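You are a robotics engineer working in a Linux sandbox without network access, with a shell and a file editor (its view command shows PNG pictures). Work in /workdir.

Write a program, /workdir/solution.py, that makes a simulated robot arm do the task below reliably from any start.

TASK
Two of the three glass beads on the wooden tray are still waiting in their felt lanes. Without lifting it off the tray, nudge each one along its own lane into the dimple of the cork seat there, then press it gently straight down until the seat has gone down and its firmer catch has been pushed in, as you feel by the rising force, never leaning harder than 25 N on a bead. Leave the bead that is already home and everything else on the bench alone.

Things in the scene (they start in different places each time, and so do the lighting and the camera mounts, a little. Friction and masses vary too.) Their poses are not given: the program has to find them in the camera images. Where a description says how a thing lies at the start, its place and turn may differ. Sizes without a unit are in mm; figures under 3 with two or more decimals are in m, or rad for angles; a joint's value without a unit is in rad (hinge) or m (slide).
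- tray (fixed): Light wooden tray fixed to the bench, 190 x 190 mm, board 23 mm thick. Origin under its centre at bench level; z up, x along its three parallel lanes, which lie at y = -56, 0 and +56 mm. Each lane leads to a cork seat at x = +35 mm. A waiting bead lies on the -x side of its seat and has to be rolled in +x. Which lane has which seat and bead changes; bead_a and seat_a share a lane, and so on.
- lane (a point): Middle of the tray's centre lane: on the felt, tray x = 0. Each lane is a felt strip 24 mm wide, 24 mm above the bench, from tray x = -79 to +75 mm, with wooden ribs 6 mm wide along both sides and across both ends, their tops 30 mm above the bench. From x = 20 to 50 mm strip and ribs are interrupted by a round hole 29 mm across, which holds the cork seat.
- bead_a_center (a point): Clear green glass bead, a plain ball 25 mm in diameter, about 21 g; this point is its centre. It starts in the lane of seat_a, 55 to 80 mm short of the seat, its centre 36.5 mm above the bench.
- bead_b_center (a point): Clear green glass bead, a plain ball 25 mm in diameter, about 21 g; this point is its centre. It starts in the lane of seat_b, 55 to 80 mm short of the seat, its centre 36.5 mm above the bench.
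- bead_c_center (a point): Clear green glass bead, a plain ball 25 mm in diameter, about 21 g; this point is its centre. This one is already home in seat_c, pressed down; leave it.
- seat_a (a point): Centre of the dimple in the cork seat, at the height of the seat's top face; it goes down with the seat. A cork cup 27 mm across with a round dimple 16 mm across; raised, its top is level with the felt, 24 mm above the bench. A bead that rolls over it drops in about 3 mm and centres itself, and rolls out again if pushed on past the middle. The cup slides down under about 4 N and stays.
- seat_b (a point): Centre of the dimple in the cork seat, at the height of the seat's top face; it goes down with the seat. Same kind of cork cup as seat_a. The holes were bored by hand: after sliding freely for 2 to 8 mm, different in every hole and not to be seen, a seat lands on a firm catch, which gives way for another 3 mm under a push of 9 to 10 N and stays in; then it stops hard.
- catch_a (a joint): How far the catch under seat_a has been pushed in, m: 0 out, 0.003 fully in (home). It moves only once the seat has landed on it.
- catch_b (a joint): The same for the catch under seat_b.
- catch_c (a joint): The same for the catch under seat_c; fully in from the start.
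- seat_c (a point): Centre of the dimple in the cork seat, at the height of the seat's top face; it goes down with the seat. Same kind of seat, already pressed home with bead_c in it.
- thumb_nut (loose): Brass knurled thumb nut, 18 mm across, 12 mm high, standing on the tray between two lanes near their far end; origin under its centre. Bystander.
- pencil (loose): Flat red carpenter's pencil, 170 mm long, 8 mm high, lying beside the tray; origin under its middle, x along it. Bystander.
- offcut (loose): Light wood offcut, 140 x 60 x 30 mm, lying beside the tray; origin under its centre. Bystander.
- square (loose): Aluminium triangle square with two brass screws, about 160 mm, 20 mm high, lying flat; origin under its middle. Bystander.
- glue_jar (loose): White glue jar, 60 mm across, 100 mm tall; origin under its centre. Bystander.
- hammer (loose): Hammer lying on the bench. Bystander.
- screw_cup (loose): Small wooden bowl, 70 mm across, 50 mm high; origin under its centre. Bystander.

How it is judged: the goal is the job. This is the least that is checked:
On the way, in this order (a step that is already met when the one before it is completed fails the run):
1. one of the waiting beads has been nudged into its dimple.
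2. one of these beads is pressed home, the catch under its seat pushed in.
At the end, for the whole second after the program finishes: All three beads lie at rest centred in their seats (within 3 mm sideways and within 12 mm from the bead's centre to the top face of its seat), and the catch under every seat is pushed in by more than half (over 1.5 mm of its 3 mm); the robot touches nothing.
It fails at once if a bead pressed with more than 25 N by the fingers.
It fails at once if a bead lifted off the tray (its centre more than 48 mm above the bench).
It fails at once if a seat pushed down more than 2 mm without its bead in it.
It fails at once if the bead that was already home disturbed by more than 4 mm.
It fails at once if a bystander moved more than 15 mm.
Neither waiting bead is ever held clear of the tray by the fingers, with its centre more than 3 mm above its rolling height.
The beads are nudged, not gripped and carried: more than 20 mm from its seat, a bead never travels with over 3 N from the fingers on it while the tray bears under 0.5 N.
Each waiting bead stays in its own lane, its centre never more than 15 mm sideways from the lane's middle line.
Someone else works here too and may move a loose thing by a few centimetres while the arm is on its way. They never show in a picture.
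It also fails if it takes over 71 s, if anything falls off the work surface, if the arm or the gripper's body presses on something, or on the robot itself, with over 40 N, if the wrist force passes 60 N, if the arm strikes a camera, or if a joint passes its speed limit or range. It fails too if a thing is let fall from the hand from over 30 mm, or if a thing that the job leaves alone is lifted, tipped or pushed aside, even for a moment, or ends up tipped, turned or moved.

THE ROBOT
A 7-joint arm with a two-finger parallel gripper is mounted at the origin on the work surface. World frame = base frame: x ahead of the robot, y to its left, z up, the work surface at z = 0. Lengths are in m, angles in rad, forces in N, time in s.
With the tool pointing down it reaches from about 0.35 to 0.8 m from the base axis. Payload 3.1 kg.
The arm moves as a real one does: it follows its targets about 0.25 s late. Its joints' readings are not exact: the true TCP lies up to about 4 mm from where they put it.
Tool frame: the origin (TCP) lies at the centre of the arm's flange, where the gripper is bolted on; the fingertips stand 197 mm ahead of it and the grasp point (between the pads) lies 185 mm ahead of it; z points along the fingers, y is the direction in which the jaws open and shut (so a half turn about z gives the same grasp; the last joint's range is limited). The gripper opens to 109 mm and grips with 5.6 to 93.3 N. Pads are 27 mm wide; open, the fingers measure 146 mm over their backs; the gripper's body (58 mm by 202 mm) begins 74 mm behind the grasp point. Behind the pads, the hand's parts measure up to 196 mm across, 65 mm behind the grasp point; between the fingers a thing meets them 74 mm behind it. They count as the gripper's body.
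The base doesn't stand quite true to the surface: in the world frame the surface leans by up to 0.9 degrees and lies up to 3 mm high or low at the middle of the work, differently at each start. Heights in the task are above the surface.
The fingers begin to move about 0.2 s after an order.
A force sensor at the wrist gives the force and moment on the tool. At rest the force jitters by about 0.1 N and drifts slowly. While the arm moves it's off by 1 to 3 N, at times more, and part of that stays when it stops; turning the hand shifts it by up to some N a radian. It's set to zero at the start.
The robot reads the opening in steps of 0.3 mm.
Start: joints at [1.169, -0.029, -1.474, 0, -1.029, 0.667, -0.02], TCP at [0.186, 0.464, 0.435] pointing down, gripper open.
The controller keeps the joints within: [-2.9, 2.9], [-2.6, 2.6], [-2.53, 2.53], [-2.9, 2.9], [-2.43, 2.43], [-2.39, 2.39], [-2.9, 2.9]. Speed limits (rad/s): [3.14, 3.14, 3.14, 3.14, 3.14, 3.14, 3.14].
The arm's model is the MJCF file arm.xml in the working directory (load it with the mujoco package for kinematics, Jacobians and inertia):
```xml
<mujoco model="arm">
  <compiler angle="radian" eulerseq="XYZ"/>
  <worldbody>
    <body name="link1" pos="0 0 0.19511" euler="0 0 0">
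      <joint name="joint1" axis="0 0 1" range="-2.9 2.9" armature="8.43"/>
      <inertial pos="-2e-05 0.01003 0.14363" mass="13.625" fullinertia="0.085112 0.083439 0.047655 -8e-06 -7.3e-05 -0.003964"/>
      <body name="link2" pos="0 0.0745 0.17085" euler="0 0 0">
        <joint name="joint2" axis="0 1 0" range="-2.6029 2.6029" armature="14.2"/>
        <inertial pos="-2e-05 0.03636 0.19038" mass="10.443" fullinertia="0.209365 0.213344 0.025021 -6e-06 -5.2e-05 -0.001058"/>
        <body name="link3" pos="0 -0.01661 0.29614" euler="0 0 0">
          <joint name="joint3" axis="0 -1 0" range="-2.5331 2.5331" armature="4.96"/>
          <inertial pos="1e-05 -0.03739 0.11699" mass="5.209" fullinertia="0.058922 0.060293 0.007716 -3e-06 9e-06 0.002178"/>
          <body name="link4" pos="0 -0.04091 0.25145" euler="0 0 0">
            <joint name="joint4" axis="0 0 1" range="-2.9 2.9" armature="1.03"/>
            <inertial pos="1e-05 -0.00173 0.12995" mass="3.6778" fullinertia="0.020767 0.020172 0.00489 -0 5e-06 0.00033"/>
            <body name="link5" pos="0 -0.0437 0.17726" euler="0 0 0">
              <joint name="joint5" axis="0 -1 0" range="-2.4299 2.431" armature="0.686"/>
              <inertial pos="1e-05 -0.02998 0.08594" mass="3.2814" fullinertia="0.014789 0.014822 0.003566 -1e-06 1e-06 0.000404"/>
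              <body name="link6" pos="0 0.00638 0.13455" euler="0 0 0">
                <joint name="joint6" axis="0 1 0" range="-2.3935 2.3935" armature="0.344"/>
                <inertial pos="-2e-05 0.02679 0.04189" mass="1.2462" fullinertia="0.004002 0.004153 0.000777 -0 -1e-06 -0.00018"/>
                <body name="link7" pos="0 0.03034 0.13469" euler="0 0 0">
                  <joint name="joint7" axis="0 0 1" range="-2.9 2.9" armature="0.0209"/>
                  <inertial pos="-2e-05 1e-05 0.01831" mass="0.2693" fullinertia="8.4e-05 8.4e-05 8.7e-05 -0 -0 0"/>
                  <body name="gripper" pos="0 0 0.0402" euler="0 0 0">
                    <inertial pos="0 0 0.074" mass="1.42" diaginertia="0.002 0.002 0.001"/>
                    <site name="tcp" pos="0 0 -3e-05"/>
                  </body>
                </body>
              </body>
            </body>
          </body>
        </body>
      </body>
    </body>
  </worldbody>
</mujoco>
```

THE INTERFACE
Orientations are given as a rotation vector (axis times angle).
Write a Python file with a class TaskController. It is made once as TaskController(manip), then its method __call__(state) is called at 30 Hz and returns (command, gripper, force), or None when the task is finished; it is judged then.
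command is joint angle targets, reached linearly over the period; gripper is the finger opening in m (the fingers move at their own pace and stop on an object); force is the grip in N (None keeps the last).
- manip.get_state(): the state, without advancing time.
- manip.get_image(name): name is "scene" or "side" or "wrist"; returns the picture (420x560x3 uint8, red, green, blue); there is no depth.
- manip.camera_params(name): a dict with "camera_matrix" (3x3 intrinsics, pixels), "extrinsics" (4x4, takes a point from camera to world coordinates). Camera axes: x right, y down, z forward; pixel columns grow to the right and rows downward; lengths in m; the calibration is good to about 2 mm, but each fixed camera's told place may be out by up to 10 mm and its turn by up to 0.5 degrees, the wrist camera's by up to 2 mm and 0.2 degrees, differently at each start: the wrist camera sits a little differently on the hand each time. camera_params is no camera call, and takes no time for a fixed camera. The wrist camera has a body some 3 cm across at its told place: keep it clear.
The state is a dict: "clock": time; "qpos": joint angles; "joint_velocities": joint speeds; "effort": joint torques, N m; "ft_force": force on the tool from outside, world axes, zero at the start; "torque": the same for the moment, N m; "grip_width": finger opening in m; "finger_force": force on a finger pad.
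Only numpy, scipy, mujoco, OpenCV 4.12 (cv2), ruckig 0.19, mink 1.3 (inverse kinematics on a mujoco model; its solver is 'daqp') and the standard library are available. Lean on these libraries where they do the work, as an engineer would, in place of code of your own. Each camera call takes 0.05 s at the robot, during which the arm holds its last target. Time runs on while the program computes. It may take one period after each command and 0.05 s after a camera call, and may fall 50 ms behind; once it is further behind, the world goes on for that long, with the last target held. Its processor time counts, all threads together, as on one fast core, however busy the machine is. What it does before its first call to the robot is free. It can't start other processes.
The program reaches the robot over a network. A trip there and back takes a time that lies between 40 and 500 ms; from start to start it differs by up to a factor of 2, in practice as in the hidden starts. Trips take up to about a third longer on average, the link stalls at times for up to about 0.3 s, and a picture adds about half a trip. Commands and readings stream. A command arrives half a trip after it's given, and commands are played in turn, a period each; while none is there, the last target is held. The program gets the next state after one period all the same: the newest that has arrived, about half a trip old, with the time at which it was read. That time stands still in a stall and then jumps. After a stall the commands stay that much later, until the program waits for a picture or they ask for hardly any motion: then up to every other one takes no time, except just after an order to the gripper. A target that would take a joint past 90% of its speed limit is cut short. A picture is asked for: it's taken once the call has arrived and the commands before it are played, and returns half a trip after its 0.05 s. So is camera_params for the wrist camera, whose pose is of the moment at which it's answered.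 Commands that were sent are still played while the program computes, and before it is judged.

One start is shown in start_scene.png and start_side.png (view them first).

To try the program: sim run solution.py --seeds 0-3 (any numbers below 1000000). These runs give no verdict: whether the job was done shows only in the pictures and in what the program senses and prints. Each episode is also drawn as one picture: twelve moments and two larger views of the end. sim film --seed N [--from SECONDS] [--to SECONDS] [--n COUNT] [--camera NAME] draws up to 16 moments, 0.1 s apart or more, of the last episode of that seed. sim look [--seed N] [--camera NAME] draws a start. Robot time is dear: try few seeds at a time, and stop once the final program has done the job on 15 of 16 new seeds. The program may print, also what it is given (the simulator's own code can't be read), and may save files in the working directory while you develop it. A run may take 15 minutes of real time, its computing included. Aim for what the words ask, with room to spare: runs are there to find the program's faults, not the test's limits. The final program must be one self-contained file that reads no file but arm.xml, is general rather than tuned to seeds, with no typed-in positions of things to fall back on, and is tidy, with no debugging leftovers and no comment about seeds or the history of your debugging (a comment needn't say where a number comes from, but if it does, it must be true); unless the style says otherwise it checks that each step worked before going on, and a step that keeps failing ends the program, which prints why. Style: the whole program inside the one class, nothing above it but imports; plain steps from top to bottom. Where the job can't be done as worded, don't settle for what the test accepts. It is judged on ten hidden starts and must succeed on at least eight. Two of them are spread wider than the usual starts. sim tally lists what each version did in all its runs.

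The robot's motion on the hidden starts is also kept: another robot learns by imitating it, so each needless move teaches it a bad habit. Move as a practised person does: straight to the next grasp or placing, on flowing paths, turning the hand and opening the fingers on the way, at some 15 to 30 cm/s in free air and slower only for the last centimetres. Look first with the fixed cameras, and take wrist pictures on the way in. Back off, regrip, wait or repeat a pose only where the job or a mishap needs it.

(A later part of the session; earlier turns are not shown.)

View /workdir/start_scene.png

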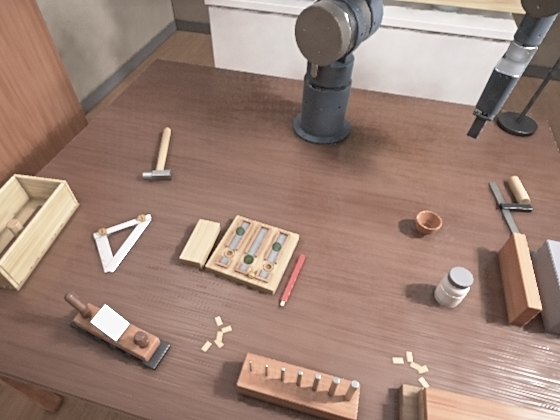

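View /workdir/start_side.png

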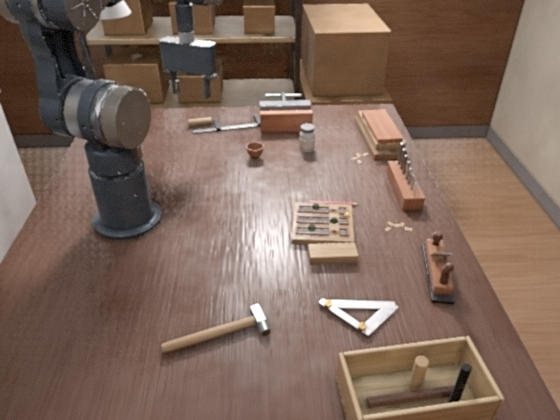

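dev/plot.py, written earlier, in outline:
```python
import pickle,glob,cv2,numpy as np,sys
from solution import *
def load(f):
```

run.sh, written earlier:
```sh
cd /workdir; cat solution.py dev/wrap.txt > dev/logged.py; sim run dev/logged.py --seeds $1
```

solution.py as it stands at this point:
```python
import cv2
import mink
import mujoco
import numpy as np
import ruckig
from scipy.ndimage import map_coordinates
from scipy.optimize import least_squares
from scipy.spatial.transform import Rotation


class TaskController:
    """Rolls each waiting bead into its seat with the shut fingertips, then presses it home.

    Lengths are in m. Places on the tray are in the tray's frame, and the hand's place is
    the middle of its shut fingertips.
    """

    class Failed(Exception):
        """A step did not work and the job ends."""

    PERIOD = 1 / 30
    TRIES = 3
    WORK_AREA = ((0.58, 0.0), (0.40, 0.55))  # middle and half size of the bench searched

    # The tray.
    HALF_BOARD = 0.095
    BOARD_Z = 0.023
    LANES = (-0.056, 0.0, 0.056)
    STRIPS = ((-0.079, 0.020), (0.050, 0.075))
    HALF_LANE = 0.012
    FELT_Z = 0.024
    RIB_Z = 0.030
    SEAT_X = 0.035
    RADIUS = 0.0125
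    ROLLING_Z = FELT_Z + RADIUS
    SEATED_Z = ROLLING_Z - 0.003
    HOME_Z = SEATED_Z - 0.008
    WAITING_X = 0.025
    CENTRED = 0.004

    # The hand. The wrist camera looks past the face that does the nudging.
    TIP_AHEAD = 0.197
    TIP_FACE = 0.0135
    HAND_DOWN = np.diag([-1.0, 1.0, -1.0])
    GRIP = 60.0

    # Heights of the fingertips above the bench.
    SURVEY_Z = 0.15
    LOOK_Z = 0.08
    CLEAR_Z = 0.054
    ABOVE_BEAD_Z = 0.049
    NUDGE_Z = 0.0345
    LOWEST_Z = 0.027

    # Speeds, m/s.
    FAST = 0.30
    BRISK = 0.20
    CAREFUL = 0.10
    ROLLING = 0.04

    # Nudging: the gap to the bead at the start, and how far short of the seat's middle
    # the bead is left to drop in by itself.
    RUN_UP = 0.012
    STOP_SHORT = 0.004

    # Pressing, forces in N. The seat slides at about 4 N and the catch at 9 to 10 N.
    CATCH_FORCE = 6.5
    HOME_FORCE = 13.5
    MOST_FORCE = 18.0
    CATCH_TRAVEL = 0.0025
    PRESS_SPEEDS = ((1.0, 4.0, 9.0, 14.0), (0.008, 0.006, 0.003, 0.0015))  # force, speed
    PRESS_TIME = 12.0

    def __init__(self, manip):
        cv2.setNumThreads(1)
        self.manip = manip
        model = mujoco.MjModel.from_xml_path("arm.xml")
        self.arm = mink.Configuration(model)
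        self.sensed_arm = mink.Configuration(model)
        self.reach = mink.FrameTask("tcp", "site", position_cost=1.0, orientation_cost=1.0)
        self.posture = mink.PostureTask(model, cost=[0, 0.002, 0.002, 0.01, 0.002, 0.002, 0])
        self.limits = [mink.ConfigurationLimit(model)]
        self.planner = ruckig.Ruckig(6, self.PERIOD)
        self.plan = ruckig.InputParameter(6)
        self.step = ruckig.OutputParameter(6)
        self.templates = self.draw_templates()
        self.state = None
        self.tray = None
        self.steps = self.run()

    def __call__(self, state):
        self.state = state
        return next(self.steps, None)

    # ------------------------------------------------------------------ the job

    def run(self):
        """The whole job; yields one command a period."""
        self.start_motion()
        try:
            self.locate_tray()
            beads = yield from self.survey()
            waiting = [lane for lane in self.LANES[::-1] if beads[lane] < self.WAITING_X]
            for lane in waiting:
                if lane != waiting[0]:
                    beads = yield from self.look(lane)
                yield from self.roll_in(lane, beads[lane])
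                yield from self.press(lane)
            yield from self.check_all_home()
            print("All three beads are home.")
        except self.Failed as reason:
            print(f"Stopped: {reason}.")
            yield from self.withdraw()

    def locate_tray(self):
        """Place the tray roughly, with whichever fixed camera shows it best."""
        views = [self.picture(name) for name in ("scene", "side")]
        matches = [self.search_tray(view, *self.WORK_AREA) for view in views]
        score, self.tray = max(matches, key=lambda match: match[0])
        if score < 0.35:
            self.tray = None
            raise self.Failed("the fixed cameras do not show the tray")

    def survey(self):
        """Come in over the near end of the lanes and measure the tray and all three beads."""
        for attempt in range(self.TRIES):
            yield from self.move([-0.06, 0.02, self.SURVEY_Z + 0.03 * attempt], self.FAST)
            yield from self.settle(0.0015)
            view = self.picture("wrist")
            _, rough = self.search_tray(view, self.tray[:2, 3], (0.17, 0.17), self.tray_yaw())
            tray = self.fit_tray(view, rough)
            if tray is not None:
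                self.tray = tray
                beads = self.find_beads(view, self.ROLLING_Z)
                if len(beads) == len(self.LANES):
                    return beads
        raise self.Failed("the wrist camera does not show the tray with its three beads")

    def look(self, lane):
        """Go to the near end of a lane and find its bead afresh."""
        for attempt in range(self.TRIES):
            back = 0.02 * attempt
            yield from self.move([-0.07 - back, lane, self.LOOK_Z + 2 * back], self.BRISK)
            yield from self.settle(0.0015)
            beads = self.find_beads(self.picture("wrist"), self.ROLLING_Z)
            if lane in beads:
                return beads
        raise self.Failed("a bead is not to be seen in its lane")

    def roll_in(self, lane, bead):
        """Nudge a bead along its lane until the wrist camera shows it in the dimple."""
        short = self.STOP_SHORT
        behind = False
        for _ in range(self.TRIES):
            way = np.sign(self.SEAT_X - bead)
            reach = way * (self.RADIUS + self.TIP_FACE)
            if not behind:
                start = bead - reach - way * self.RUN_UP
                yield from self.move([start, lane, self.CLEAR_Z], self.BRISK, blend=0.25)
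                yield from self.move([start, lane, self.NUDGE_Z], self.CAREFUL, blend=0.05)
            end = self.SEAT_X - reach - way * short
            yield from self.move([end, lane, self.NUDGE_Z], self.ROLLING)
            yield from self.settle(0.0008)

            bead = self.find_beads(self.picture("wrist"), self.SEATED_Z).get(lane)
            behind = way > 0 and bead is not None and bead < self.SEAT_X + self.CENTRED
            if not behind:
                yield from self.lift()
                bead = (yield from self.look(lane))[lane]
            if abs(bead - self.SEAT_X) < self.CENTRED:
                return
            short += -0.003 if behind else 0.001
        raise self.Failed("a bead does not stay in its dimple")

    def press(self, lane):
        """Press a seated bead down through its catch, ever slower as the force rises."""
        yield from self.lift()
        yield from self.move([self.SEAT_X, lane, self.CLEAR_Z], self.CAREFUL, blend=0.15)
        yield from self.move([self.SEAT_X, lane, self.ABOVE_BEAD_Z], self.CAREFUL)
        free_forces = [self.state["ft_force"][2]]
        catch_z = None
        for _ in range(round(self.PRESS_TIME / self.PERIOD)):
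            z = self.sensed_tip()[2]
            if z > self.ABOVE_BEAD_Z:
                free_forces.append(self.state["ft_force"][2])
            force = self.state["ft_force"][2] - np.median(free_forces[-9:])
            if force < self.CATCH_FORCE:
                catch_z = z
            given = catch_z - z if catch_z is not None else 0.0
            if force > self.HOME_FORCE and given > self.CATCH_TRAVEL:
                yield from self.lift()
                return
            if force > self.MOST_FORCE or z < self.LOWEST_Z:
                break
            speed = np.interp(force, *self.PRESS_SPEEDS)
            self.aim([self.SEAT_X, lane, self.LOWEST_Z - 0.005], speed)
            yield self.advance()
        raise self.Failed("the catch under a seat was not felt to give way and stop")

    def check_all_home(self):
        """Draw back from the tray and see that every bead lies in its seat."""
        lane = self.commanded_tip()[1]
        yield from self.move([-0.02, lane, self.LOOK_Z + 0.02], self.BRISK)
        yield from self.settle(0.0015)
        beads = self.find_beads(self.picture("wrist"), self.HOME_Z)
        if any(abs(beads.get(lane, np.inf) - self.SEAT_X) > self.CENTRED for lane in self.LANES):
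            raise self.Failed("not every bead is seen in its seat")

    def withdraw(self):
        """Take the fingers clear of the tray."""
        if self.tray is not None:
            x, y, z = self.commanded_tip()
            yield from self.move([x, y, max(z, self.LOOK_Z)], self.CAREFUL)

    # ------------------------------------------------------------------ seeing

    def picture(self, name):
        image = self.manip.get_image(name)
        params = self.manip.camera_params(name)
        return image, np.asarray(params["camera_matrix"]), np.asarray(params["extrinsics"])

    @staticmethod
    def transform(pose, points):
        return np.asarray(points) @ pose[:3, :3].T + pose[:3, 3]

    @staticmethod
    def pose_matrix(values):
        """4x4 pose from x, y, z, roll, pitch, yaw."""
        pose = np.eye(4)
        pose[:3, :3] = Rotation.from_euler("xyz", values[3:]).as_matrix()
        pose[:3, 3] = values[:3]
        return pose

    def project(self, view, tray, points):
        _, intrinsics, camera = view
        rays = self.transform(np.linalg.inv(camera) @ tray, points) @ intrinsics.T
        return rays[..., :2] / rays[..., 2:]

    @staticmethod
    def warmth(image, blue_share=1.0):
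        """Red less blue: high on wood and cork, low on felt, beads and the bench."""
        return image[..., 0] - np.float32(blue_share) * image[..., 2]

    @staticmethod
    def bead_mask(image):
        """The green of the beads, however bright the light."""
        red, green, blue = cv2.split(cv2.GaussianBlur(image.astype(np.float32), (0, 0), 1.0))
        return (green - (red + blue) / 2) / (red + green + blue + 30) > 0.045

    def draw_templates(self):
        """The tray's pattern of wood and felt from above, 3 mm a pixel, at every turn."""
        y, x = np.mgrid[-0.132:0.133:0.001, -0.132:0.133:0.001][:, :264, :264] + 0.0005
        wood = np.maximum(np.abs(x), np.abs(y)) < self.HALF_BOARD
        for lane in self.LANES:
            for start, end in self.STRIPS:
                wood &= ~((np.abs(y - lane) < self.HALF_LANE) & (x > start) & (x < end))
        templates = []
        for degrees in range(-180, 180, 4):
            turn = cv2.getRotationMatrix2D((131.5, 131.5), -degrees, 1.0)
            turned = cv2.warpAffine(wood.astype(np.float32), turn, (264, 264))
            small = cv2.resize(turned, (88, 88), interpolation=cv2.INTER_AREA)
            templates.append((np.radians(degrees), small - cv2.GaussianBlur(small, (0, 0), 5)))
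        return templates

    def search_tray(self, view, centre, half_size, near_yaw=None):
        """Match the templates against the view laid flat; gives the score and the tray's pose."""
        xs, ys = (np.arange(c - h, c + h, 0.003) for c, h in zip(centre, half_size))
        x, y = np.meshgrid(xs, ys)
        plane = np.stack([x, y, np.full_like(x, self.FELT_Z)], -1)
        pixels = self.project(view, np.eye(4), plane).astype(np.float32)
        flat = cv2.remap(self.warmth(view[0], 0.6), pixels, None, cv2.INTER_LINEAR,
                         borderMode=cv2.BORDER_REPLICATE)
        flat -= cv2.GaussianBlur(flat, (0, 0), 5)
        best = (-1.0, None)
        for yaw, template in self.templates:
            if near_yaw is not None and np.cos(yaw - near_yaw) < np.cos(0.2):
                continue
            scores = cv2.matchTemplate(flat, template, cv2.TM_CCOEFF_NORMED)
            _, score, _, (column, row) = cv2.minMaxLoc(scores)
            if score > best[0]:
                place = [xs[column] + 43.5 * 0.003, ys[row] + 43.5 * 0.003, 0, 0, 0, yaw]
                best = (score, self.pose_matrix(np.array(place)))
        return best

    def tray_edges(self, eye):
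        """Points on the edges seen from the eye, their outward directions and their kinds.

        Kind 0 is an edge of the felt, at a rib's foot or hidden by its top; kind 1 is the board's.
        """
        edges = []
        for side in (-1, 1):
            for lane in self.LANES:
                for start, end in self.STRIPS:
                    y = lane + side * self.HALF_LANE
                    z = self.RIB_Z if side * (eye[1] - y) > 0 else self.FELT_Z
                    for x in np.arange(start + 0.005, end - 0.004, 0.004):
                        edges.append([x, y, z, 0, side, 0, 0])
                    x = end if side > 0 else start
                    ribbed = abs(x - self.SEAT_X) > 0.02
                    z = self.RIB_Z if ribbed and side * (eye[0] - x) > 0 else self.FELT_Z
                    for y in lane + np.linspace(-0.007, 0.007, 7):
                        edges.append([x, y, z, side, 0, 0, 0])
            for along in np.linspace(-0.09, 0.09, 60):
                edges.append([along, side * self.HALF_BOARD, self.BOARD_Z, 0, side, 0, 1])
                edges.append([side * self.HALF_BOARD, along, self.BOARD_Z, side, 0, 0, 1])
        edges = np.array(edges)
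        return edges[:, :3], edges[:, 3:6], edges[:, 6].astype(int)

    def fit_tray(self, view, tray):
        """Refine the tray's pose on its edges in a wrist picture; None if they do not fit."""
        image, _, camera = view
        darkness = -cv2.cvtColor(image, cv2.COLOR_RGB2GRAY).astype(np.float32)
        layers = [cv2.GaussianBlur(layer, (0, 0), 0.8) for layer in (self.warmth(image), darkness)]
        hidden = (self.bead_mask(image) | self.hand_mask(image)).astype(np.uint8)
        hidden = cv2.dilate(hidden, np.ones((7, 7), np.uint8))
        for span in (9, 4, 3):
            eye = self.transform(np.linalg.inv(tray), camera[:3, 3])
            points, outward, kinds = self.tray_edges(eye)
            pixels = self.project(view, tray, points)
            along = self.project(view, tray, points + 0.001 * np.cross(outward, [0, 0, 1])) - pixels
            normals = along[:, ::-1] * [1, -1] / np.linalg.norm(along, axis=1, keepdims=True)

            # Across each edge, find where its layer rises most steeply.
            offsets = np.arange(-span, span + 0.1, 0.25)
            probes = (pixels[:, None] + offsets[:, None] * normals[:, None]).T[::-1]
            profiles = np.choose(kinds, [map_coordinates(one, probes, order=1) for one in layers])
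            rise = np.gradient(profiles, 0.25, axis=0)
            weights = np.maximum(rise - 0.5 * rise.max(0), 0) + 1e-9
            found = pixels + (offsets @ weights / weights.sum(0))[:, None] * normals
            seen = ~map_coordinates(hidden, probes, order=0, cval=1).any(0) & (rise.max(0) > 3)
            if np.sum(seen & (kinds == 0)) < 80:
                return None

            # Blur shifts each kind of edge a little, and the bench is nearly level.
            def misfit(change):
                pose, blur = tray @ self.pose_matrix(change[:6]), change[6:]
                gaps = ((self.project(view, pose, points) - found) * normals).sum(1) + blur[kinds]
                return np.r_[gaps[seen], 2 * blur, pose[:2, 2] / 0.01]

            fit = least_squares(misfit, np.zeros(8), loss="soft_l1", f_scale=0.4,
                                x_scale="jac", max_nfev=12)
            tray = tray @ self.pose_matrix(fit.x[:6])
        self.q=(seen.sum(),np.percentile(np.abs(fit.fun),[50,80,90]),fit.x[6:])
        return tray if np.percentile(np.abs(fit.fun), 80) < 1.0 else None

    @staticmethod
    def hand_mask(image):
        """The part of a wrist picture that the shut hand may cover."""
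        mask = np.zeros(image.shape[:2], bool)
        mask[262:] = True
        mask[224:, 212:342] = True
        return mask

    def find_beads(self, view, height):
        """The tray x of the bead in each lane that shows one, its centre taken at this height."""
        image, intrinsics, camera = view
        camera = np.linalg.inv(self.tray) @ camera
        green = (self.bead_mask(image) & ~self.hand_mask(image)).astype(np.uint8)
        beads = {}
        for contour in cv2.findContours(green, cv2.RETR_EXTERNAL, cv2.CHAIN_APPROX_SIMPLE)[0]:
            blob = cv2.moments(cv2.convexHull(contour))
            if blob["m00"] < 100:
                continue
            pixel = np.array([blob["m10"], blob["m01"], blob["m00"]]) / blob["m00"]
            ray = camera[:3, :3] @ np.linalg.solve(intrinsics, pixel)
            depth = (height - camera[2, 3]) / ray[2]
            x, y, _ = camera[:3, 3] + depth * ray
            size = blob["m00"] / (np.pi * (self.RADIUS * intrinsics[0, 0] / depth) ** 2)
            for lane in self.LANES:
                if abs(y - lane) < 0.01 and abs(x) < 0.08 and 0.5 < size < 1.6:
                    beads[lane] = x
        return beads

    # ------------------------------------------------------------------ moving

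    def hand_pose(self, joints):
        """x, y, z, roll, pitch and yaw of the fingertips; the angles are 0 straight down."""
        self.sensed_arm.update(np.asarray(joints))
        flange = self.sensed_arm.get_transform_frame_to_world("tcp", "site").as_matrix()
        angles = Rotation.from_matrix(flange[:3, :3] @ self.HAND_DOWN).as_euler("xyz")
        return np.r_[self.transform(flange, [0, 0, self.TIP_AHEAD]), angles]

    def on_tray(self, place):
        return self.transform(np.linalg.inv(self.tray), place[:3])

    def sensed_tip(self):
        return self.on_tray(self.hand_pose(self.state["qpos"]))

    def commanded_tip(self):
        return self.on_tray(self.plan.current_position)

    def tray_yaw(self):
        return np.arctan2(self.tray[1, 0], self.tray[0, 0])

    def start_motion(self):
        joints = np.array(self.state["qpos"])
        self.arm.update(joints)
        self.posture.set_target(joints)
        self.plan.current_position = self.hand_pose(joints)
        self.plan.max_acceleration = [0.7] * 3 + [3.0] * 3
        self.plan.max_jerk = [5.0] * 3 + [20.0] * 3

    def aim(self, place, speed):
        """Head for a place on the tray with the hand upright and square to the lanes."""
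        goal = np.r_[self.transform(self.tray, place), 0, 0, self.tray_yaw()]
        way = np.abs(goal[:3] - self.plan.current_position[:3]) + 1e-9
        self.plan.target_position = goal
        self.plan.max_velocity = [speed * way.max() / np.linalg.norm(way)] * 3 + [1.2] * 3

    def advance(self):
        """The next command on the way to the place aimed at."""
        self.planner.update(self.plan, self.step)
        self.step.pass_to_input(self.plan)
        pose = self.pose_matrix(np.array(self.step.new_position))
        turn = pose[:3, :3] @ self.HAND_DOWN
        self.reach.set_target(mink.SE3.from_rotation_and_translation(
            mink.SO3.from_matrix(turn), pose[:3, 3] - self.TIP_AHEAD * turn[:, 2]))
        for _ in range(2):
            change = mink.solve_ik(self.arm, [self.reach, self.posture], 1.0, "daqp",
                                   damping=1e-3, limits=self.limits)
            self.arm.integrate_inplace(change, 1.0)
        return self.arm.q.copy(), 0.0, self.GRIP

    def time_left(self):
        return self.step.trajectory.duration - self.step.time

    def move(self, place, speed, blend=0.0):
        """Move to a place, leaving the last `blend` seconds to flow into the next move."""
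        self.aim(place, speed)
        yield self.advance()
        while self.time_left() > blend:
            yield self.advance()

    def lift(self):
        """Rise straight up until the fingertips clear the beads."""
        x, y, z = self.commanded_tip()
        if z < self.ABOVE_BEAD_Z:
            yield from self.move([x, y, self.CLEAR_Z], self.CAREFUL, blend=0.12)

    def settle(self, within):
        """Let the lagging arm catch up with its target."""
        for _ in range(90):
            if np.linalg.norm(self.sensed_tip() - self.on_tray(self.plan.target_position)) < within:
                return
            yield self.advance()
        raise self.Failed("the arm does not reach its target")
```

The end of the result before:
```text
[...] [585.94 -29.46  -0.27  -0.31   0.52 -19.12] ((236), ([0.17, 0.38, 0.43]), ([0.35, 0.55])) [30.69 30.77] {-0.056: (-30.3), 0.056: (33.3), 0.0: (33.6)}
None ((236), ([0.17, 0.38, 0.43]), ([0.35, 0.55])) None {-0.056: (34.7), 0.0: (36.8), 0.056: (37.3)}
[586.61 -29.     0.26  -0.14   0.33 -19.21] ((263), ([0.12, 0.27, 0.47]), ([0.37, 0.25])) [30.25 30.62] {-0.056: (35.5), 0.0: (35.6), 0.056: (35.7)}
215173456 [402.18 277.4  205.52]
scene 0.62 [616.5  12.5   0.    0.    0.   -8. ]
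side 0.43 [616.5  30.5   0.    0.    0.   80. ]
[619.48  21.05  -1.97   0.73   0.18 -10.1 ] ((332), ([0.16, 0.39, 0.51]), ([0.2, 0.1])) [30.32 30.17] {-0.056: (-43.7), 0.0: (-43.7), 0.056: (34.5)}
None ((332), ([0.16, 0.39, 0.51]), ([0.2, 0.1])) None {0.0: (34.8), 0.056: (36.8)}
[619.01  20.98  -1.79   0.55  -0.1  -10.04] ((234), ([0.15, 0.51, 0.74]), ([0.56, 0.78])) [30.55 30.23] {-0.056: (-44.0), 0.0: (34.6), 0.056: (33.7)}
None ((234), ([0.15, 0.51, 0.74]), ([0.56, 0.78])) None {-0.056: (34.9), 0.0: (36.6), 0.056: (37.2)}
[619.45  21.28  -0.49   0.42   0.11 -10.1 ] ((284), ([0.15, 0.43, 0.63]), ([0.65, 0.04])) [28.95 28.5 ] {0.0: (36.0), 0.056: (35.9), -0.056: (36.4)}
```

```bash
cd /workdir; cat > dev/e.py <<'E'
from plot import *
import os
def V(p): return p[1],p[2]['camera_matrix'],p[2]['extrinsics']
def margins(v,ctr,hs,T):
    yaw=np.arctan2(T[1,0],T[0,0]);al=c.templates;r=[]
    for k in range(4):
        c.templates=[t for t in al if np.cos(t[0]-yaw-k*np.pi/2)>0.7]; r.append(c.search_tray(v,ctr,hs)[0])
    c.templates=al;return np.array(r)
n=int(sys.argv[1])
for f in sorted(glob.glob('data/r_*'),key=os.path.getmtime)[-n:]:
    log,pics=pickle.load(open(f,'rb'));T=log[-1][2]
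    i=[p[0] for p in pics].index('scene')
    print(f[5:],margins(pics[i][1],*c.WORK_AREA,T),margins(pics[i+1][1],*c.WORK_AREA,T),margins(pics[i+2][1],T[:2,3],(.17,.17),T))
E
python dev/e.py 4
cp solution.py /tmp/s0.py; sed -i 's/(0, 0), 5)/(0, 0), 2.5)/' solution.py; python dev/e.py 4; cp /tmp/s0.py solution.py;  sed -i 's/view\[0\], 0.6/view[0], 0.8/' solution.py; python dev/e.py 4;  sed -i 's/(0, 0), 5)/(0, 0), 3)/' solution.py; python dev/e.py 4; cp /tmp/s0.py solution.py
```

```text
r_214978355.pkl [0.63 0.39 0.58 0.42] [0.6  0.44 0.57 0.39] [0.6  0.35 0.53 0.34]
r_215173456.pkl [0.62 0.44 0.56 0.44] [0.42 0.43 0.39 0.41] [0.58 0.4  0.5  0.38]
r_215173785.pkl [0.62 0.37 0.57 0.4 ] [0.53 0.4  0.49 0.37] [0.58 0.28 0.52 0.27]
r_215174336.pkl [0.63 0.39 0.58 0.42] [0.6  0.44 0.57 0.39] [0.6  0.35 0.53 0.35]
r_214978355.pkl [0.49 0.33 0.47 0.35] [0.48 0.31 0.43 0.27] [0.55 0.29 0.46 0.26]
r_215173456.pkl [0.46 0.32 0.4  0.33] [0.36 0.28 0.31 0.29] [0.46 0.3  0.38 0.26]
r_215173785.pkl [0.42 0.25 0.37 0.26] [0.43 0.29 0.35 0.28] [0.55 0.24 0.47 0.22]
r_215174336.pkl [0.49 0.33 0.47 0.35] [0.48 0.31 0.43 0.27] [0.55 0.29 0.46 0.26]
r_214978355.pkl [0.62 0.3  0.5  0.32] [0.68 0.47 0.63 0.42] [0.66 0.34 0.55 0.34]
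r_215173456.pkl [0.66 0.36 0.53 0.36] [0.52 0.47 0.46 0.43] [0.64 0.39 0.54 0.37]
r_215173785.pkl [0.66 0.35 0.58 0.38] [0.6  0.45 0.55 0.42] [0.61 0.26 0.53 0.26]
r_215174336.pkl [0.62 0.3  0.5  0.32] [0.68 0.47 0.63 0.42] [0.66 0.34 0.55 0.34]
r_214978355.pkl [0.53 0.28 0.43 0.29] [0.59 0.37 0.53 0.32] [0.62 0.3  0.51 0.28]
r_215173456.pkl [0.56 0.27 0.44 0.29] [0.45 0.35 0.37 0.33] [0.57 0.33 0.46 0.3 ]
r_215173785.pkl [0.53 0.28 0.44 0.29] [0.51 0.36 0.44 0.34] [0.59 0.22 0.49 0.22]
r_215174336.pkl [0.53 0.28 0.43 0.29] [0.59 0.37 0.53 0.32] [0.62 0.3  0.51 0.28]
```

```bash
cd /workdir; python - <<'E'
s=open('solution.py').read()
def rep(a,b):
    global s
    assert a in s,a
    s=s.replace(a,b)
import re
s=re.sub(r"        self\.q=.*\n","",s)
rep("view[0], 0.6","view[0], 0.8");rep("(0, 0), 5)","(0, 0), 4)")
rep(", half_size, near_yaw=None)",", half_size)")
rep('''            if near_yaw is not None and np.cos(yaw - near_yaw) < np.cos(0.2):
                continue
''','')
a=s.index("    def locate_tray");b=s.index("    def look(")
s=s[:a]+'''    def locate_tray(self):
        """Place the tray roughly with a fixed camera."""
        matches = []
        for name in ("scene", "side"):
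            matches.append(self.search_tray(self.picture(name), *self.WORK_AREA))
            if matches[-1][0] > self.CLEAR_MATCH:
                break
        score, tray = max(matches, key=lambda match: match[0])
        if score < self.LEAST_MATCH:
            raise self.Failed("the fixed cameras do not show the tray")
        self.tray = tray

    def survey(self):
        """Come in over the near end of the lanes, measure the tray and find the waiting beads."""
        for attempt in range(self.TRIES):
            yield from self.move([-0.055, 0.02, self.SURVEY_Z + 0.03 * attempt], self.FAST)
            yield from self.settle(0.0015)
            view = self.picture("wrist")
            score, rough = self.search_tray(view, self.tray[:2, 3], (0.17, 0.17))
            tray = self.fit_tray(view, rough) if score > self.LEAST_MATCH else None
            if tray is None:
                continue
            self.tray = tray
            beads = self.find_beads(view, self.ROLLING_Z)
            waiting = {lane: x for lane, x in beads.items() if x < self.SEAT_X - self.RADIUS}
            if len(beads) == 3 and len(waiting) == 2:
                return waiting
        raise self.Failed("the wrist camera does not show the tray with two beads waiting")

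'''+s[b:]
rep('''            beads = yield from self.survey()
            waiting = [lane for lane in self.LANES[::-1] if beads[lane] < self.WAITING_X]
            for lane in waiting:
                if lane != waiting[0]:
                    beads = yield from self.look(lane)
                yield from self.roll_in(lane, beads[lane])
                yield from self.press(lane)
''','''            waiting = yield from self.survey()
            first, second = sorted(waiting, reverse=True)
            yield from self.roll_in(first, waiting[first])
            yield from self.press(first)
            bead = yield from self.look(second)
            yield from self.roll_in(second, bead)
            yield from self.press(second)
''')
rep("    WAITING_X = 0.025\n","")
rep("half size of the bench searched\n","half size of the bench searched\n    CLEAR_MATCH = 0.45\n    LEAST_MATCH = 0.3\n")
rep('''            if lane in beads:
                return beads
''','''            if lane in beads:
                return beads[lane]
''')
rep("find its bead afresh","find the x of its bead afresh")
a=s.index("    def roll_in");b=s.index("    def press(")
s=s[:a]+'''    def roll_in(self, lane, bead):
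        """Nudge a bead along its lane until the wrist camera shows it in the dimple."""
        short = self.STOP_SHORT
        behind = False
        for _ in range(self.TRIES):
            way = np.sign(self.SEAT_X - bead)
            reach = way * (self.RADIUS + self.TIP_FACE)
            start = bead - reach - way * self.RUN_UP
            end = self.SEAT_X - reach - way * short
            free = True
            if not behind:
                yield from self.move([start, lane, self.CLEAR_Z], self.BRISK, blend=0.25)
                free = yield from self.move([start, lane, self.NUDGE_Z], self.CAREFUL,
                                            blend=0.05, guard=self.BLOCKED_FORCE)
            if free:
                free = yield from self.move([end, lane, self.NUDGE_Z], self.ROLLING,
                                            guard=self.BLOCKED_FORCE)

            # The camera sees the bead from here only while it lies ahead of the fingers.
            bead = None
            if free and way > 0:
                yield from self.settle(0.001)
                bead = self.find_beads(self.picture("wrist"), self.SEATED_Z).get(lane)
            behind = bead is not None and bead < self.SEAT_X
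            if bead is None:
                yield from self.lift()
                bead = yield from self.look(lane)
            if abs(bead - self.SEAT_X) < self.CENTRED:
                return
            if behind:
                short -= 0.003
            else:
                yield from self.lift()
        raise self.Failed("a bead does not stay in its dimple")

'''+s[b:]
a=s.index("    def move(");b=s.index("    def lift(")
s=s[:a]+'''    def move(self, place, speed, blend=0.0, guard=np.inf):
        """Move to a place, leaving the last `blend` seconds to flow into the next move.

        Gives False, at once, if the force on the hand changes by more than `guard`.
        """
        force = np.array(self.state["ft_force"])
        self.aim(place, speed)
        yield self.advance()
        while self.step.trajectory.duration - self.step.time > blend:
            if np.linalg.norm(self.state["ft_force"] - force) > guard:
                return False
            yield self.advance()
        return True

'''+s[b:]
rep('''    def time_left(self):
        return self.step.trajectory.duration - self.step.time

''','')
rep("    STOP_SHORT = 0.004\n","    STOP_SHORT = 0.004\n    BLOCKED_FORCE = 8.0\n")
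rep("GRIP = 60.0","GRIP = 35.0");rep("ABOVE_BEAD_Z = 0.049","ABOVE_BEAD_Z = 0.048")
rep("self.ABOVE_BEAD_Z], self.CAREFUL)","self.ABOVE_BEAD_Z], self.CAREFUL, blend=0.08)")
open('solution.py','w').write(s)
E
cat > dev/stats.py <<'E'
from plot import *
import os
for f in sorted(glob.glob('data/r_*'),key=os.path.getmtime)[-int(sys.argv[1]):]:
    R,pics=load(f);c.tray=T=pics[-1][3];x,y,z=R[:,4:7].T
    o='%s xy %.0f %.0f yaw %.0f'%(f[5:-4],*T[:2,3]*1000,np.degrees(c.tray_yaw()))
    o+=' pics %d'%len(pics)
    B=[c.find_beads(p[1],c.SEATED_Z) for p in pics if p[0]=='wrist']
    for l in sorted([l for l in B[0] if B[0][l]<.02],reverse=True):
        m=(abs(y-l*1000)<3)&(R[:,0]>3)
        i=np.where(m&(x>B[0][l]*1000-26)&(x<3)&(z<45))[0]
        F=R[i,7:10]-np.median(R[i,7:10],0)
        j=np.where(m&(x>30)&(z<48))[0];k=j[R[j,9].argmax()];j=j[j<=k];f0=np.median(R[j[:5],9]);g=R[j,9]-f0
        up=np.where(m&(np.arange(len(R))>i[-1])&(np.arange(len(R))<j[0])&(x<30))[0]
        clr=np.hypot(np.maximum(35-x[up]-13.5,0),np.maximum(z[up]-33.5,0))-12.5
        o+='\n   lane %3.0f x0 %.0f z@push %.1f..%.1f Fpush %.1f clr %.1f touch %.1f catch-travel %.1f low %.1f peak %.1f grip %.1f'%(l*1000,B[0][l]*1000,z[i].min(),z[i].max(),abs(F).max(),clr.min(),z[j][g<1.5][-1],z[j][g<6.5][-1]-z[k],z[k],g.max(),R[j,10].max())
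    print(o);print('   ',[[int(round(b[l]*1e4))/10 if l in b else None for l in c.LANES] for b in B[1:]])
E
sh dev/run.sh 10-15; python dev/stats.py 6; python dev/plot.py 3
```

View /workdir/pics/plot.png

```text
seed 10: ran (25.17 s, 0.3 s of it while the program computed)
  peaks (forces smoothed over 0.04 s; joint_speed as a share of its limit): {'wrist_N': 15.33, 'joint_speed': 0.21}
  printed:
    All three beads are home.
    /workdir/data/r_215432887.pkl
seed 11: ran (25.06 s, 0.24 s of it while the program computed)
  peaks (forces smoothed over 0.04 s; joint_speed as a share of its limit): {'wrist_N': 15.37, 'joint_speed': 0.25}
  printed:
    All three beads are home.
    /workdir/data/r_215434078.pkl
seed 12: ran (25.44 s, 0.41 s of it while the program computed)
  peaks (forces smoothed over 0.04 s; joint_speed as a share of its limit): {'wrist_N': 14.92, 'joint_speed': 0.2}
  printed:
    All three beads are home.
    /workdir/data/r_215432213.pkl
seed 13: ran (25.64 s, 0.19 s of it while the program computed)
  peaks (forces smoothed over 0.04 s; joint_speed as a share of its limit): {'wrist_N': 15.33, 'joint_speed': 0.2}
  printed:
    All three beads are home.
    /workdir/data/r_215430452.pkl
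seed 14: ran (24.88 s, 0.26 s of it while the program computed)
  peaks (forces smoothed over 0.04 s; joint_speed as a share of its limit): {'wrist_N': 15.39, 'joint_speed': 0.23}
  printed:
    All three beads are home.
    /workdir/data/r_215510511.pkl
seed 15: ran (24.39 s, 0.28 s of it while the program computed)
  peaks (forces smoothed over 0.04 s; joint_speed as a share of its limit): {'wrist_N': 15.1, 'joint_speed': 0.2}
  printed:
    All three beads are home.
    /workdir/data/r_215512197.pkl
seed 10 drawn, picture: /workdir/pics/film_13_10.png
seed 11 drawn, picture: /workdir/pics/film_13_11.png
seed 12 drawn, picture: /workdir/pics/film_13_12.png
seed 13 drawn, picture: /workdir/pics/film_13_13.png
seed 14 drawn, picture: /workdir/pics/film_13_14.png
seed 15 drawn, picture: /workdir/pics/film_13_15.png
6 run
r_215430452 xy 624 81 yaw -11 pics 6
   lane   0 x0 -27 z@push 34.2..34.4 Fpush 0.9 clr 3.9 touch 42.4 catch-travel 3.9 low 30.6 peak 15.6 grip 0.6
   lane -56 x0 -39 z@push 34.2..34.5 Fpush 0.7 clr 4.0 touch 42.4 catch-travel 3.9 low 34.8 peak 15.7 grip 0.6
    [[None, 34.4, 36.2], [-39.7, 33.4, 33.3], [34.8, 36.9, 36.6], [35.8, 35.9, 35.5]]
r_215432213 xy 618 228 yaw -15 pics 6
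   lane  56 x0 -23 z@push 34.1..34.5 Fpush 0.8 clr 4.1 touch 42.4 catch-travel 3.9 low 30.8 peak 14.8 grip 0.6
   lane -56 x0 -41 z@push 34.2..34.5 Fpush 0.7 clr 4.1 touch 42.8 catch-travel 3.9 low 35.2 peak 15.2 grip 0.6
    [[None, 36.9, 34.5], [-40.9, 34.2, 34.0], [35.2, 37.3, 37.7], [36.2, 35.9, 36.0]]
r_215432887 xy 561 17 yaw -16 pics 6
   lane  56 x0 -33 z@push 34.2..34.4 Fpush 0.5 clr 4.0 touch 46.0 catch-travel 4.1 low 33.8 peak 15.7 grip 0.6
   lane   0 x0 -40 z@push 34.2..34.5 Fpush 0.7 clr 4.1 touch 45.6 catch-travel 4.0 low 37.8 peak 14.9 grip 0.6
    [[36.1, None, 34.1], [33.2, -40.6, 32.8], [36.4, 34.3, 36.4], [34.8, 35.0, 35.0]]
r_215434078 xy 506 -95 yaw -22 pics 6
   lane  56 x0 -21 z@push 34.3..34.6 Fpush 0.6 clr 4.0 touch 44.9 catch-travel 4.0 low 36.8 peak 15.5 grip 0.6
   lane -56 x0 -37 z@push 34.3..34.7 Fpush 0.7 clr 4.1 touch 44.5 catch-travel 4.0 low 32.7 peak 15.3 grip 0.6
    [[None, 36.1, 34.1], [-36.8, 33.6, 34.1], [35.7, 36.9, 36.5], [35.7, 35.4, 35.4]]
r_215510511 xy 564 -40 yaw 16 pics 6
   lane  56 x0 -29 z@push 34.3..34.5 Fpush 0.7 clr 4.1 touch 43.0 catch-travel 4.0 low 31.2 peak 15.6 grip 0.6
   lane   0 x0 -34 z@push 34.2..34.7 Fpush 0.8 clr 4.1 touch 43.2 catch-travel 4.6 low 35.4 peak 15.0 grip 0.6
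    [[36.2, None, 34.0], [33.8, -34.4, 33.9], [36.4, 34.2, 36.6], [35.6, 36.1, 36.2]]
r_215512197 xy 560 142 yaw -21 pics 6
   lane   0 x0 -37 z@push 34.4..34.6 Fpush 0.7 clr 3.9 touch 43.0 catch-travel 4.0 low 35.2 peak 14.9 grip 0.6
   lane -56 x0 -26 z@push 34.3..34.6 Fpush 0.8 clr 4.1 touch 43.1 catch-travel 4.0 low 31.2 peak 14.9 grip 0.6
    [[None, 34.9, 36.6], [-26.1, 35.0, 34.3], [35.2, 36.8, 37.1], [36.2, 36.3, 35.9]]
['data/r_215434078.pkl', 'data/r_215510511.pkl', 'data/r_215512197.pkl']
```

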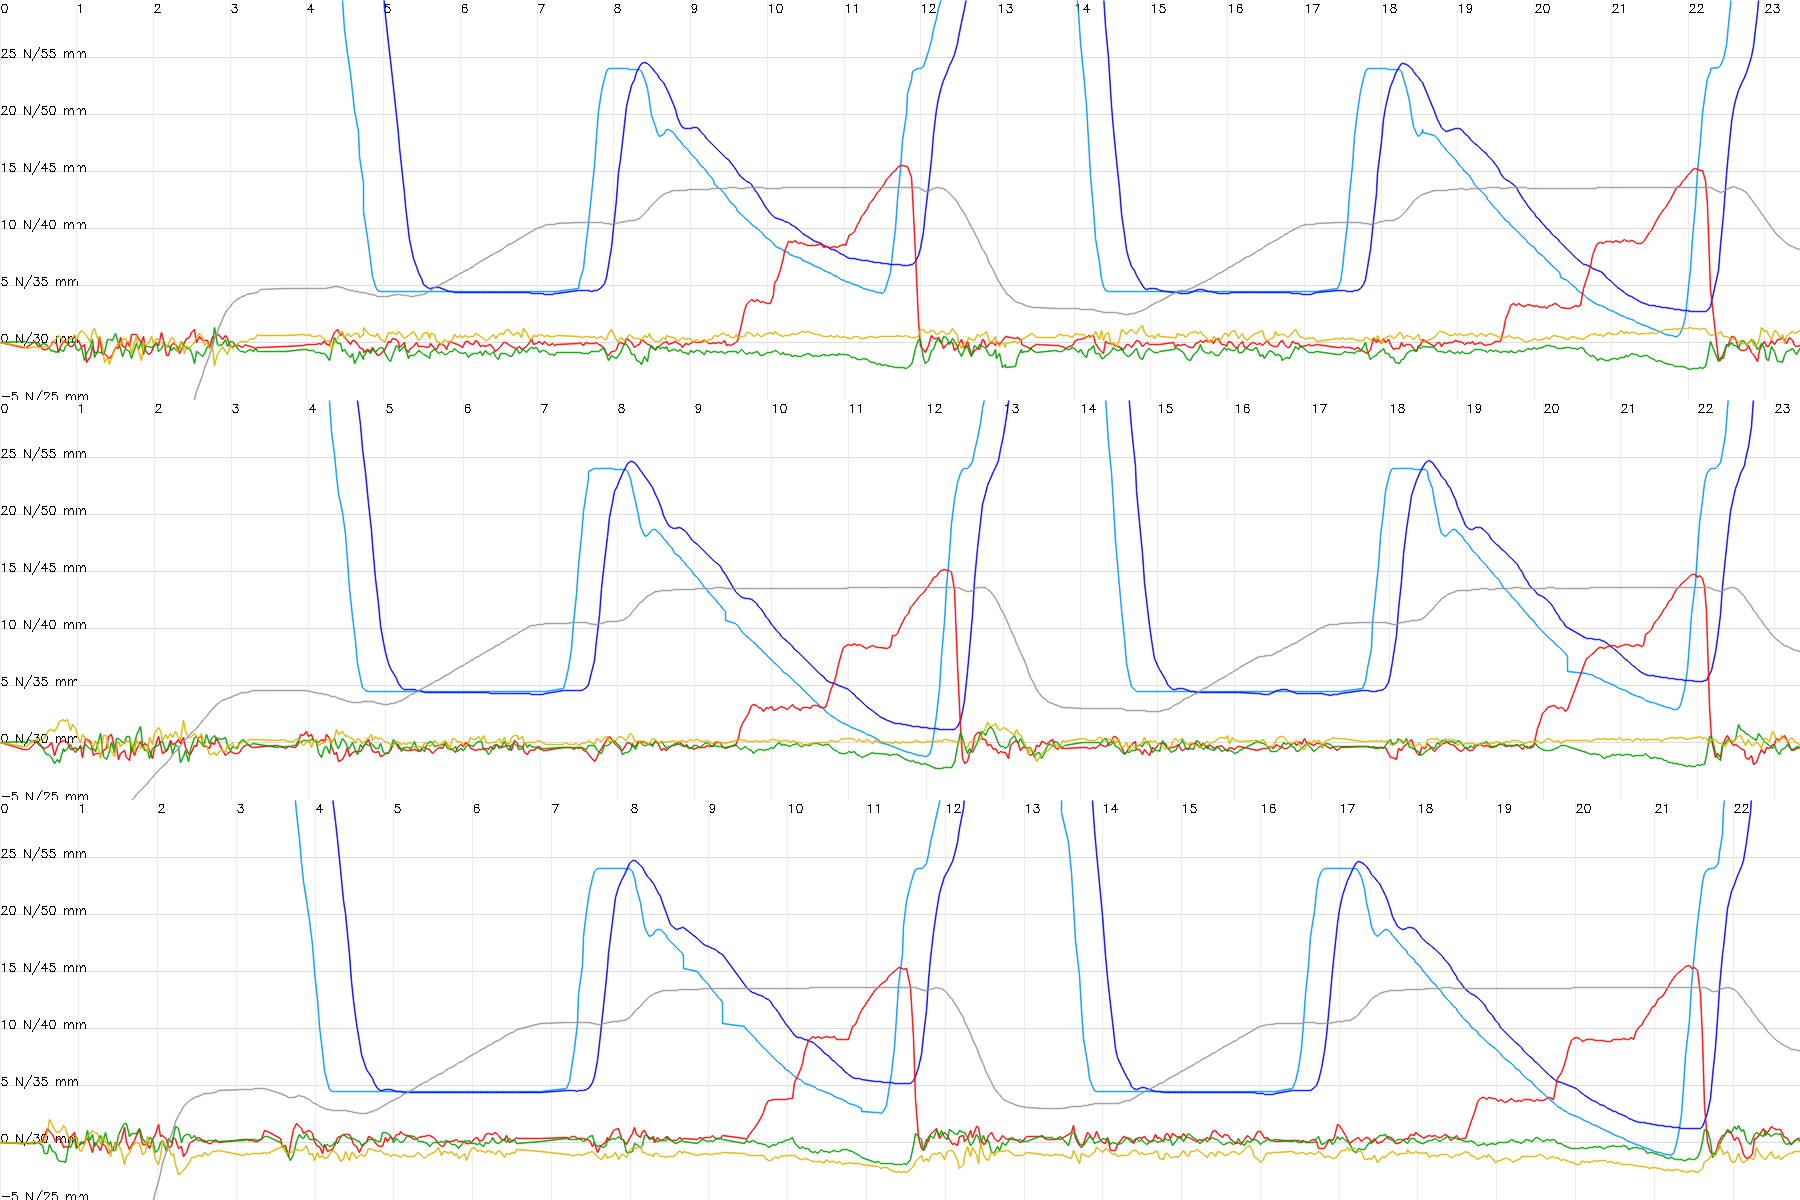

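```bash
cd /workdir; python - <<'E'
s=open('solution.py').read()
def rep(a,b):
    global s
    assert a in s,a
    s=s.replace(a,b)
rep('''            yield from self.roll_in(first, waiting[first])
            yield from self.press(first)
            bead = yield from self.look(second)
            yield from self.roll_in(second, bead)
            yield from self.press(second)
''','''            yield from self.bring_home(first, waiting[first])
            bead = yield from self.look(second)
            yield from self.bring_home(second, bead)
''')
rep('''    def roll_in(''','''    def bring_home(self, lane, bead):
        """Roll the bead at this x into its dimple and press it home."""
        for _ in range(2):
            if abs(bead - self.SEAT_X) >= self.CENTRED:
                yield from self.roll_in(lane, bead)
            home = yield from self.press(lane)
            yield from self.lift()
            if home:
                return
            bead = yield from self.look(lane)
        raise self.Failed("a seat does not go down to its stop")

    def roll_in(''')
rep('''ever slower as the force rises."""''','''ever slower as the force rises.

        Gives True once the seat is felt to stand on its hard stop.
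        """''')
rep("self.ABOVE_BEAD_Z], self.CAREFUL, blend=0.08)","self.ABOVE_BEAD_Z], self.CAREFUL)")
rep('''                yield from self.lift()
                return
            if force > self.MOST_FORCE or z < self.LOWEST_Z:
                break
''','''                return True
            if force > self.MOST_FORCE:
                # No catch holds this much, so the seat is home provided it has gone down.
                return z < self.SUNK_Z
            if z < self.LOWEST_Z:
                break
''')
rep('''        raise self.Failed("the catch under a seat was not felt to give way and stop")''','''        return False''')
rep("MOST_FORCE = 18.0","MOST_FORCE = 17.0");rep("PRESS_TIME = 12.0","PRESS_TIME = 8.0")
rep("    NUDGE_Z =","    SUNK_Z = 0.041\n    NUDGE_Z =")
open('solution.py','w').write(s)
E
cat > dev/fault.txt <<'E'

B2=TaskController
class TaskController(B2):
    faults=[-0.008,0,0.018,0,0,0,0,0]
    def bring_home(s,lane,bead):
        s.fault=0.018 if hasattr(s,'fault') else -0.008
        yield from super().bring_home(lane,bead)
    def move(s,place,speed,**k):
        if speed==s.ROLLING:
            place=[place[0]+s.fault,*place[1:]]; s.fault=0; print('nudge to',place)
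        return (yield from super().move(place,speed,**k))
    def find_beads(s,v,h):
        b=super().find_beads(v,h); print({l:round(float(x)*1000,1) for l,x in b.items()}); return b
E
cat solution.py dev/wrap.txt dev/fault.txt > dev/logged.py; sim run dev/logged.py --seeds 16; python dev/plot.py 1
```

View /workdir/pics/plot.png

View /workdir/pics/t.png

```text
seed 16: ran (23.64 s, 0.21 s of it while the program computed)
  peaks (forces smoothed over 0.04 s; joint_speed as a share of its limit): {'wrist_N': 14.92, 'joint_speed': 0.21}
  printed:
    {-0.056: -37.9, 0.056: -34.7, 0.0: 34.8}
    nudge to [np.float64(-0.002999999999999999), 0.056, 0.0345]
    {0.056: 22.2, 0.0: 36.1}
    nudge to [np.float64(0.008), 0.056, 0.0345]
    {0.056: 35.0, 0.0: 36.6}
    {-0.056: -37.9, 0.056: 33.3, 0.0: 33.7}
    nudge to [np.float64(0.023), -0.056, 0.0345]
    Stopped: the arm does not reach its target.
    /workdir/data/r_215600427.pkl
seed 16 drawn, picture: /workdir/pics/film_14_16.png
1 run
['data/r_215600427.pkl']
```

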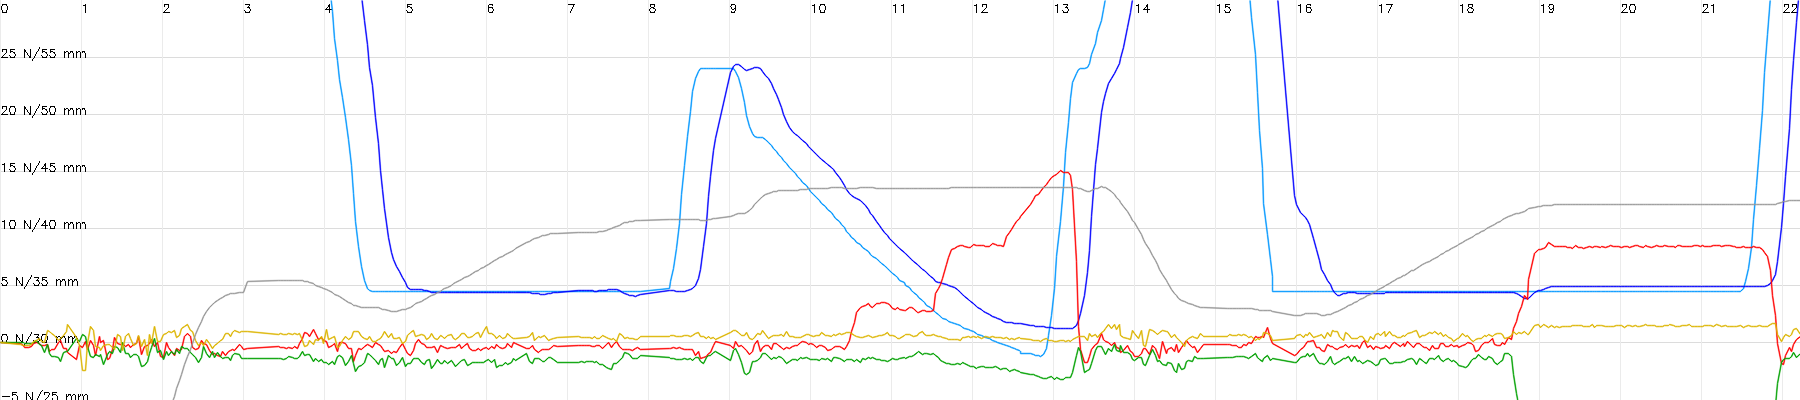

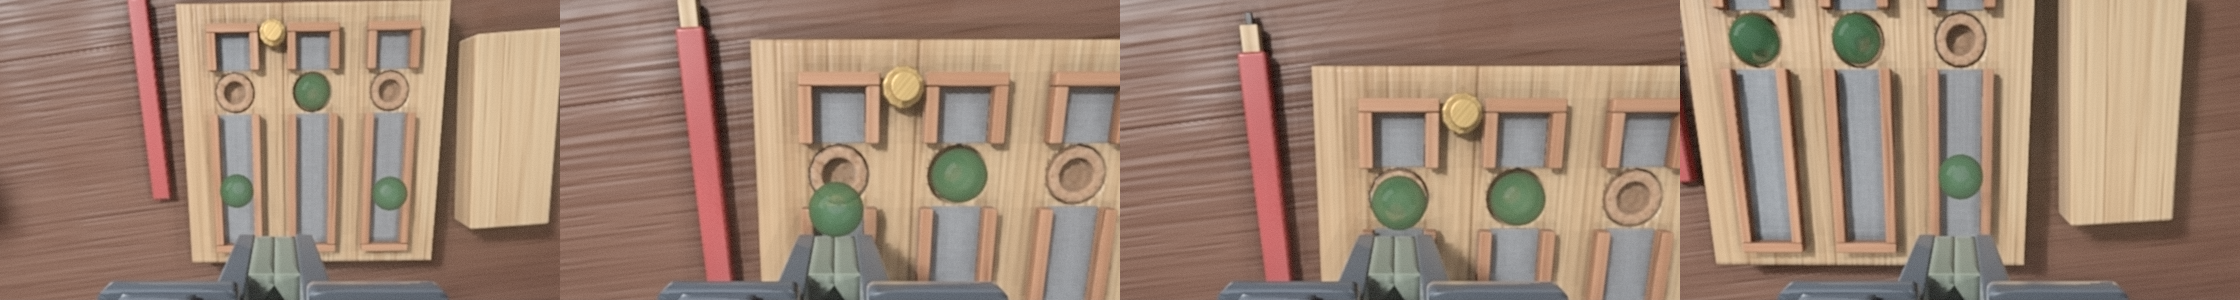

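```bash
cd /workdir; cat > dev/f.py <<'E'
from plot import *
R,pics=load('data/r_215600427.pkl')
print(R[(R[:,0]>18.3)&(R[:,0]<19.3)][:,[0,1,4,6,7,8,9]])
import os
for f in sorted(glob.glob('data/r_*'),key=os.path.getmtime):
    log,pics=pickle.load(open(f,'rb'));o=[]
    for n,v,i,T in pics:
        if n!='wrist' or T is None: continue
        c.tray=T;tip=c.on_tray(c.hand_pose(log[min(i,len(log)-1)][0]['qpos']))
        if tip[2]<.04 and tip[0]>0:
            im=cv2.GaussianBlur(v[0].astype(np.float32),(0,0),1);g=(im[...,1]-(im[...,0]+im[...,2])/2)/(im.sum(2)+30)
            b=min(c.find_beads(v,c.SEATED_Z).items(),key=lambda a:abs(a[0]-tip[1]))[1]
            prof=g[:,266:288].mean(1);e=222+np.argmax(np.gradient(prof)[222:245])
            o.append('tip %.1f bead %.1f padrow %d'%(tip[0]*1000,b*1000,e))
    print(f,o)
E
python dev/f.py
```

```text
[[18.32 21.75 -1.55 34.38 -1.42  0.63 -0.  ]
 [18.35 22.54 -0.23 34.37 -1.48  0.55  0.06]
 [18.38 22.9   0.78 34.37 -1.22  0.77  0.02]
 [18.42 23.    2.47 34.37 -1.37  0.57  0.39]
 [18.45 23.    3.83 34.37 -1.73  0.74 -0.12]
 [18.48 23.    5.19 34.38 -1.91  0.78 -0.23]
 [18.52 23.    6.57 34.38 -1.63  0.84 -0.2 ]
 [18.54 23.    7.59 34.38 -1.55  0.7   0.07]
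 [18.57 23.    8.92 34.38 -0.97  0.36 -0.14]
 [18.62 23.   10.56 34.38 -0.95  0.43  0.5 ]
 [18.65 23.   11.84 34.38 -1.17  0.66  0.27]
 [18.68 23.   12.72 34.38 -2.8   0.95  1.21]
 [18.72 23.   13.18 34.33 -4.45  0.71  1.89]
 [18.74 23.   13.48 34.25 -5.41  0.95  2.6 ]
 [18.78 23.   14.12 34.06 -6.76  0.8   3.16]
 [18.82 23.   15.05 33.92 -7.13  1.03  4.14]
 [18.85 23.   16.45 33.86 -6.69  0.72  3.82]
 [18.87 23.   17.21 33.9  -5.63  0.77  5.56]
 [18.87 23.   17.21 33.9  -5.63  0.77  5.56]
 [18.94 23.   18.62 34.39 -8.17  1.54  7.8 ]
 [18.98 23.   19.13 34.55 -8.26  1.57  8.13]
 [19.02 23.   19.46 34.61 -8.22  1.34  8.13]
 [19.05 23.   19.81 34.68 -8.17  1.57  8.21]
 [19.07 23.   20.02 34.73 -8.25  1.49  8.36]
 [19.12 23.   20.41 34.82 -7.81  1.36  8.76]
 [19.15 23.   20.62 34.89 -7.97  1.51  8.6 ]
 [19.18 23.   20.74 34.94 -7.84  1.33  8.46]
 [19.22 23.   20.8  34.97 -8.01  1.43  8.45]
 [19.25 23.   20.87 34.97 -7.75  1.31  8.41]
 [19.28 23.   20.88 34.94 -7.99  1.44  8.39]]
data/r_214978355.pkl ['tip 5.6 bead 34.3 padrow 234', 'tip 5.6 bead 34.4 padrow 234']
data/r_215173456.pkl ['tip 4.3 bead 34.8 padrow 230', 'tip 4.4 bead 34.9 padrow 230']
data/r_215173785.pkl ['tip 4.4 bead 34.7 padrow 231', 'tip 4.4 bead 34.7 padrow 231']
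data/r_215174336.pkl ['tip 4.3 bead 34.0 padrow 234', 'tip 4.3 bead 34.3 padrow 234']
data/r_215430452.pkl ['tip 4.7 bead 34.4 padrow 233', 'tip 4.4 bead 34.8 padrow 234']
data/r_215432213.pkl ['tip 4.3 bead 34.5 padrow 233', 'tip 4.1 bead 35.2 padrow 233']
data/r_215432887.pkl ['tip 4.1 bead 34.1 padrow 233', 'tip 4.2 bead 34.3 padrow 234']
data/r_215434078.pkl ['tip 4.2 bead 34.1 padrow 235', 'tip 4.2 bead 35.7 padrow 235']
data/r_215510511.pkl ['tip 4.1 bead 34.0 padrow 235', 'tip 4.2 bead 34.2 padrow 235']
data/r_215512197.pkl ['tip 4.3 bead 34.9 padrow 234', 'tip 4.1 bead 35.2 padrow 234']
data/r_215600427.pkl ['tip 7.1 bead 35.0 padrow 237']
```

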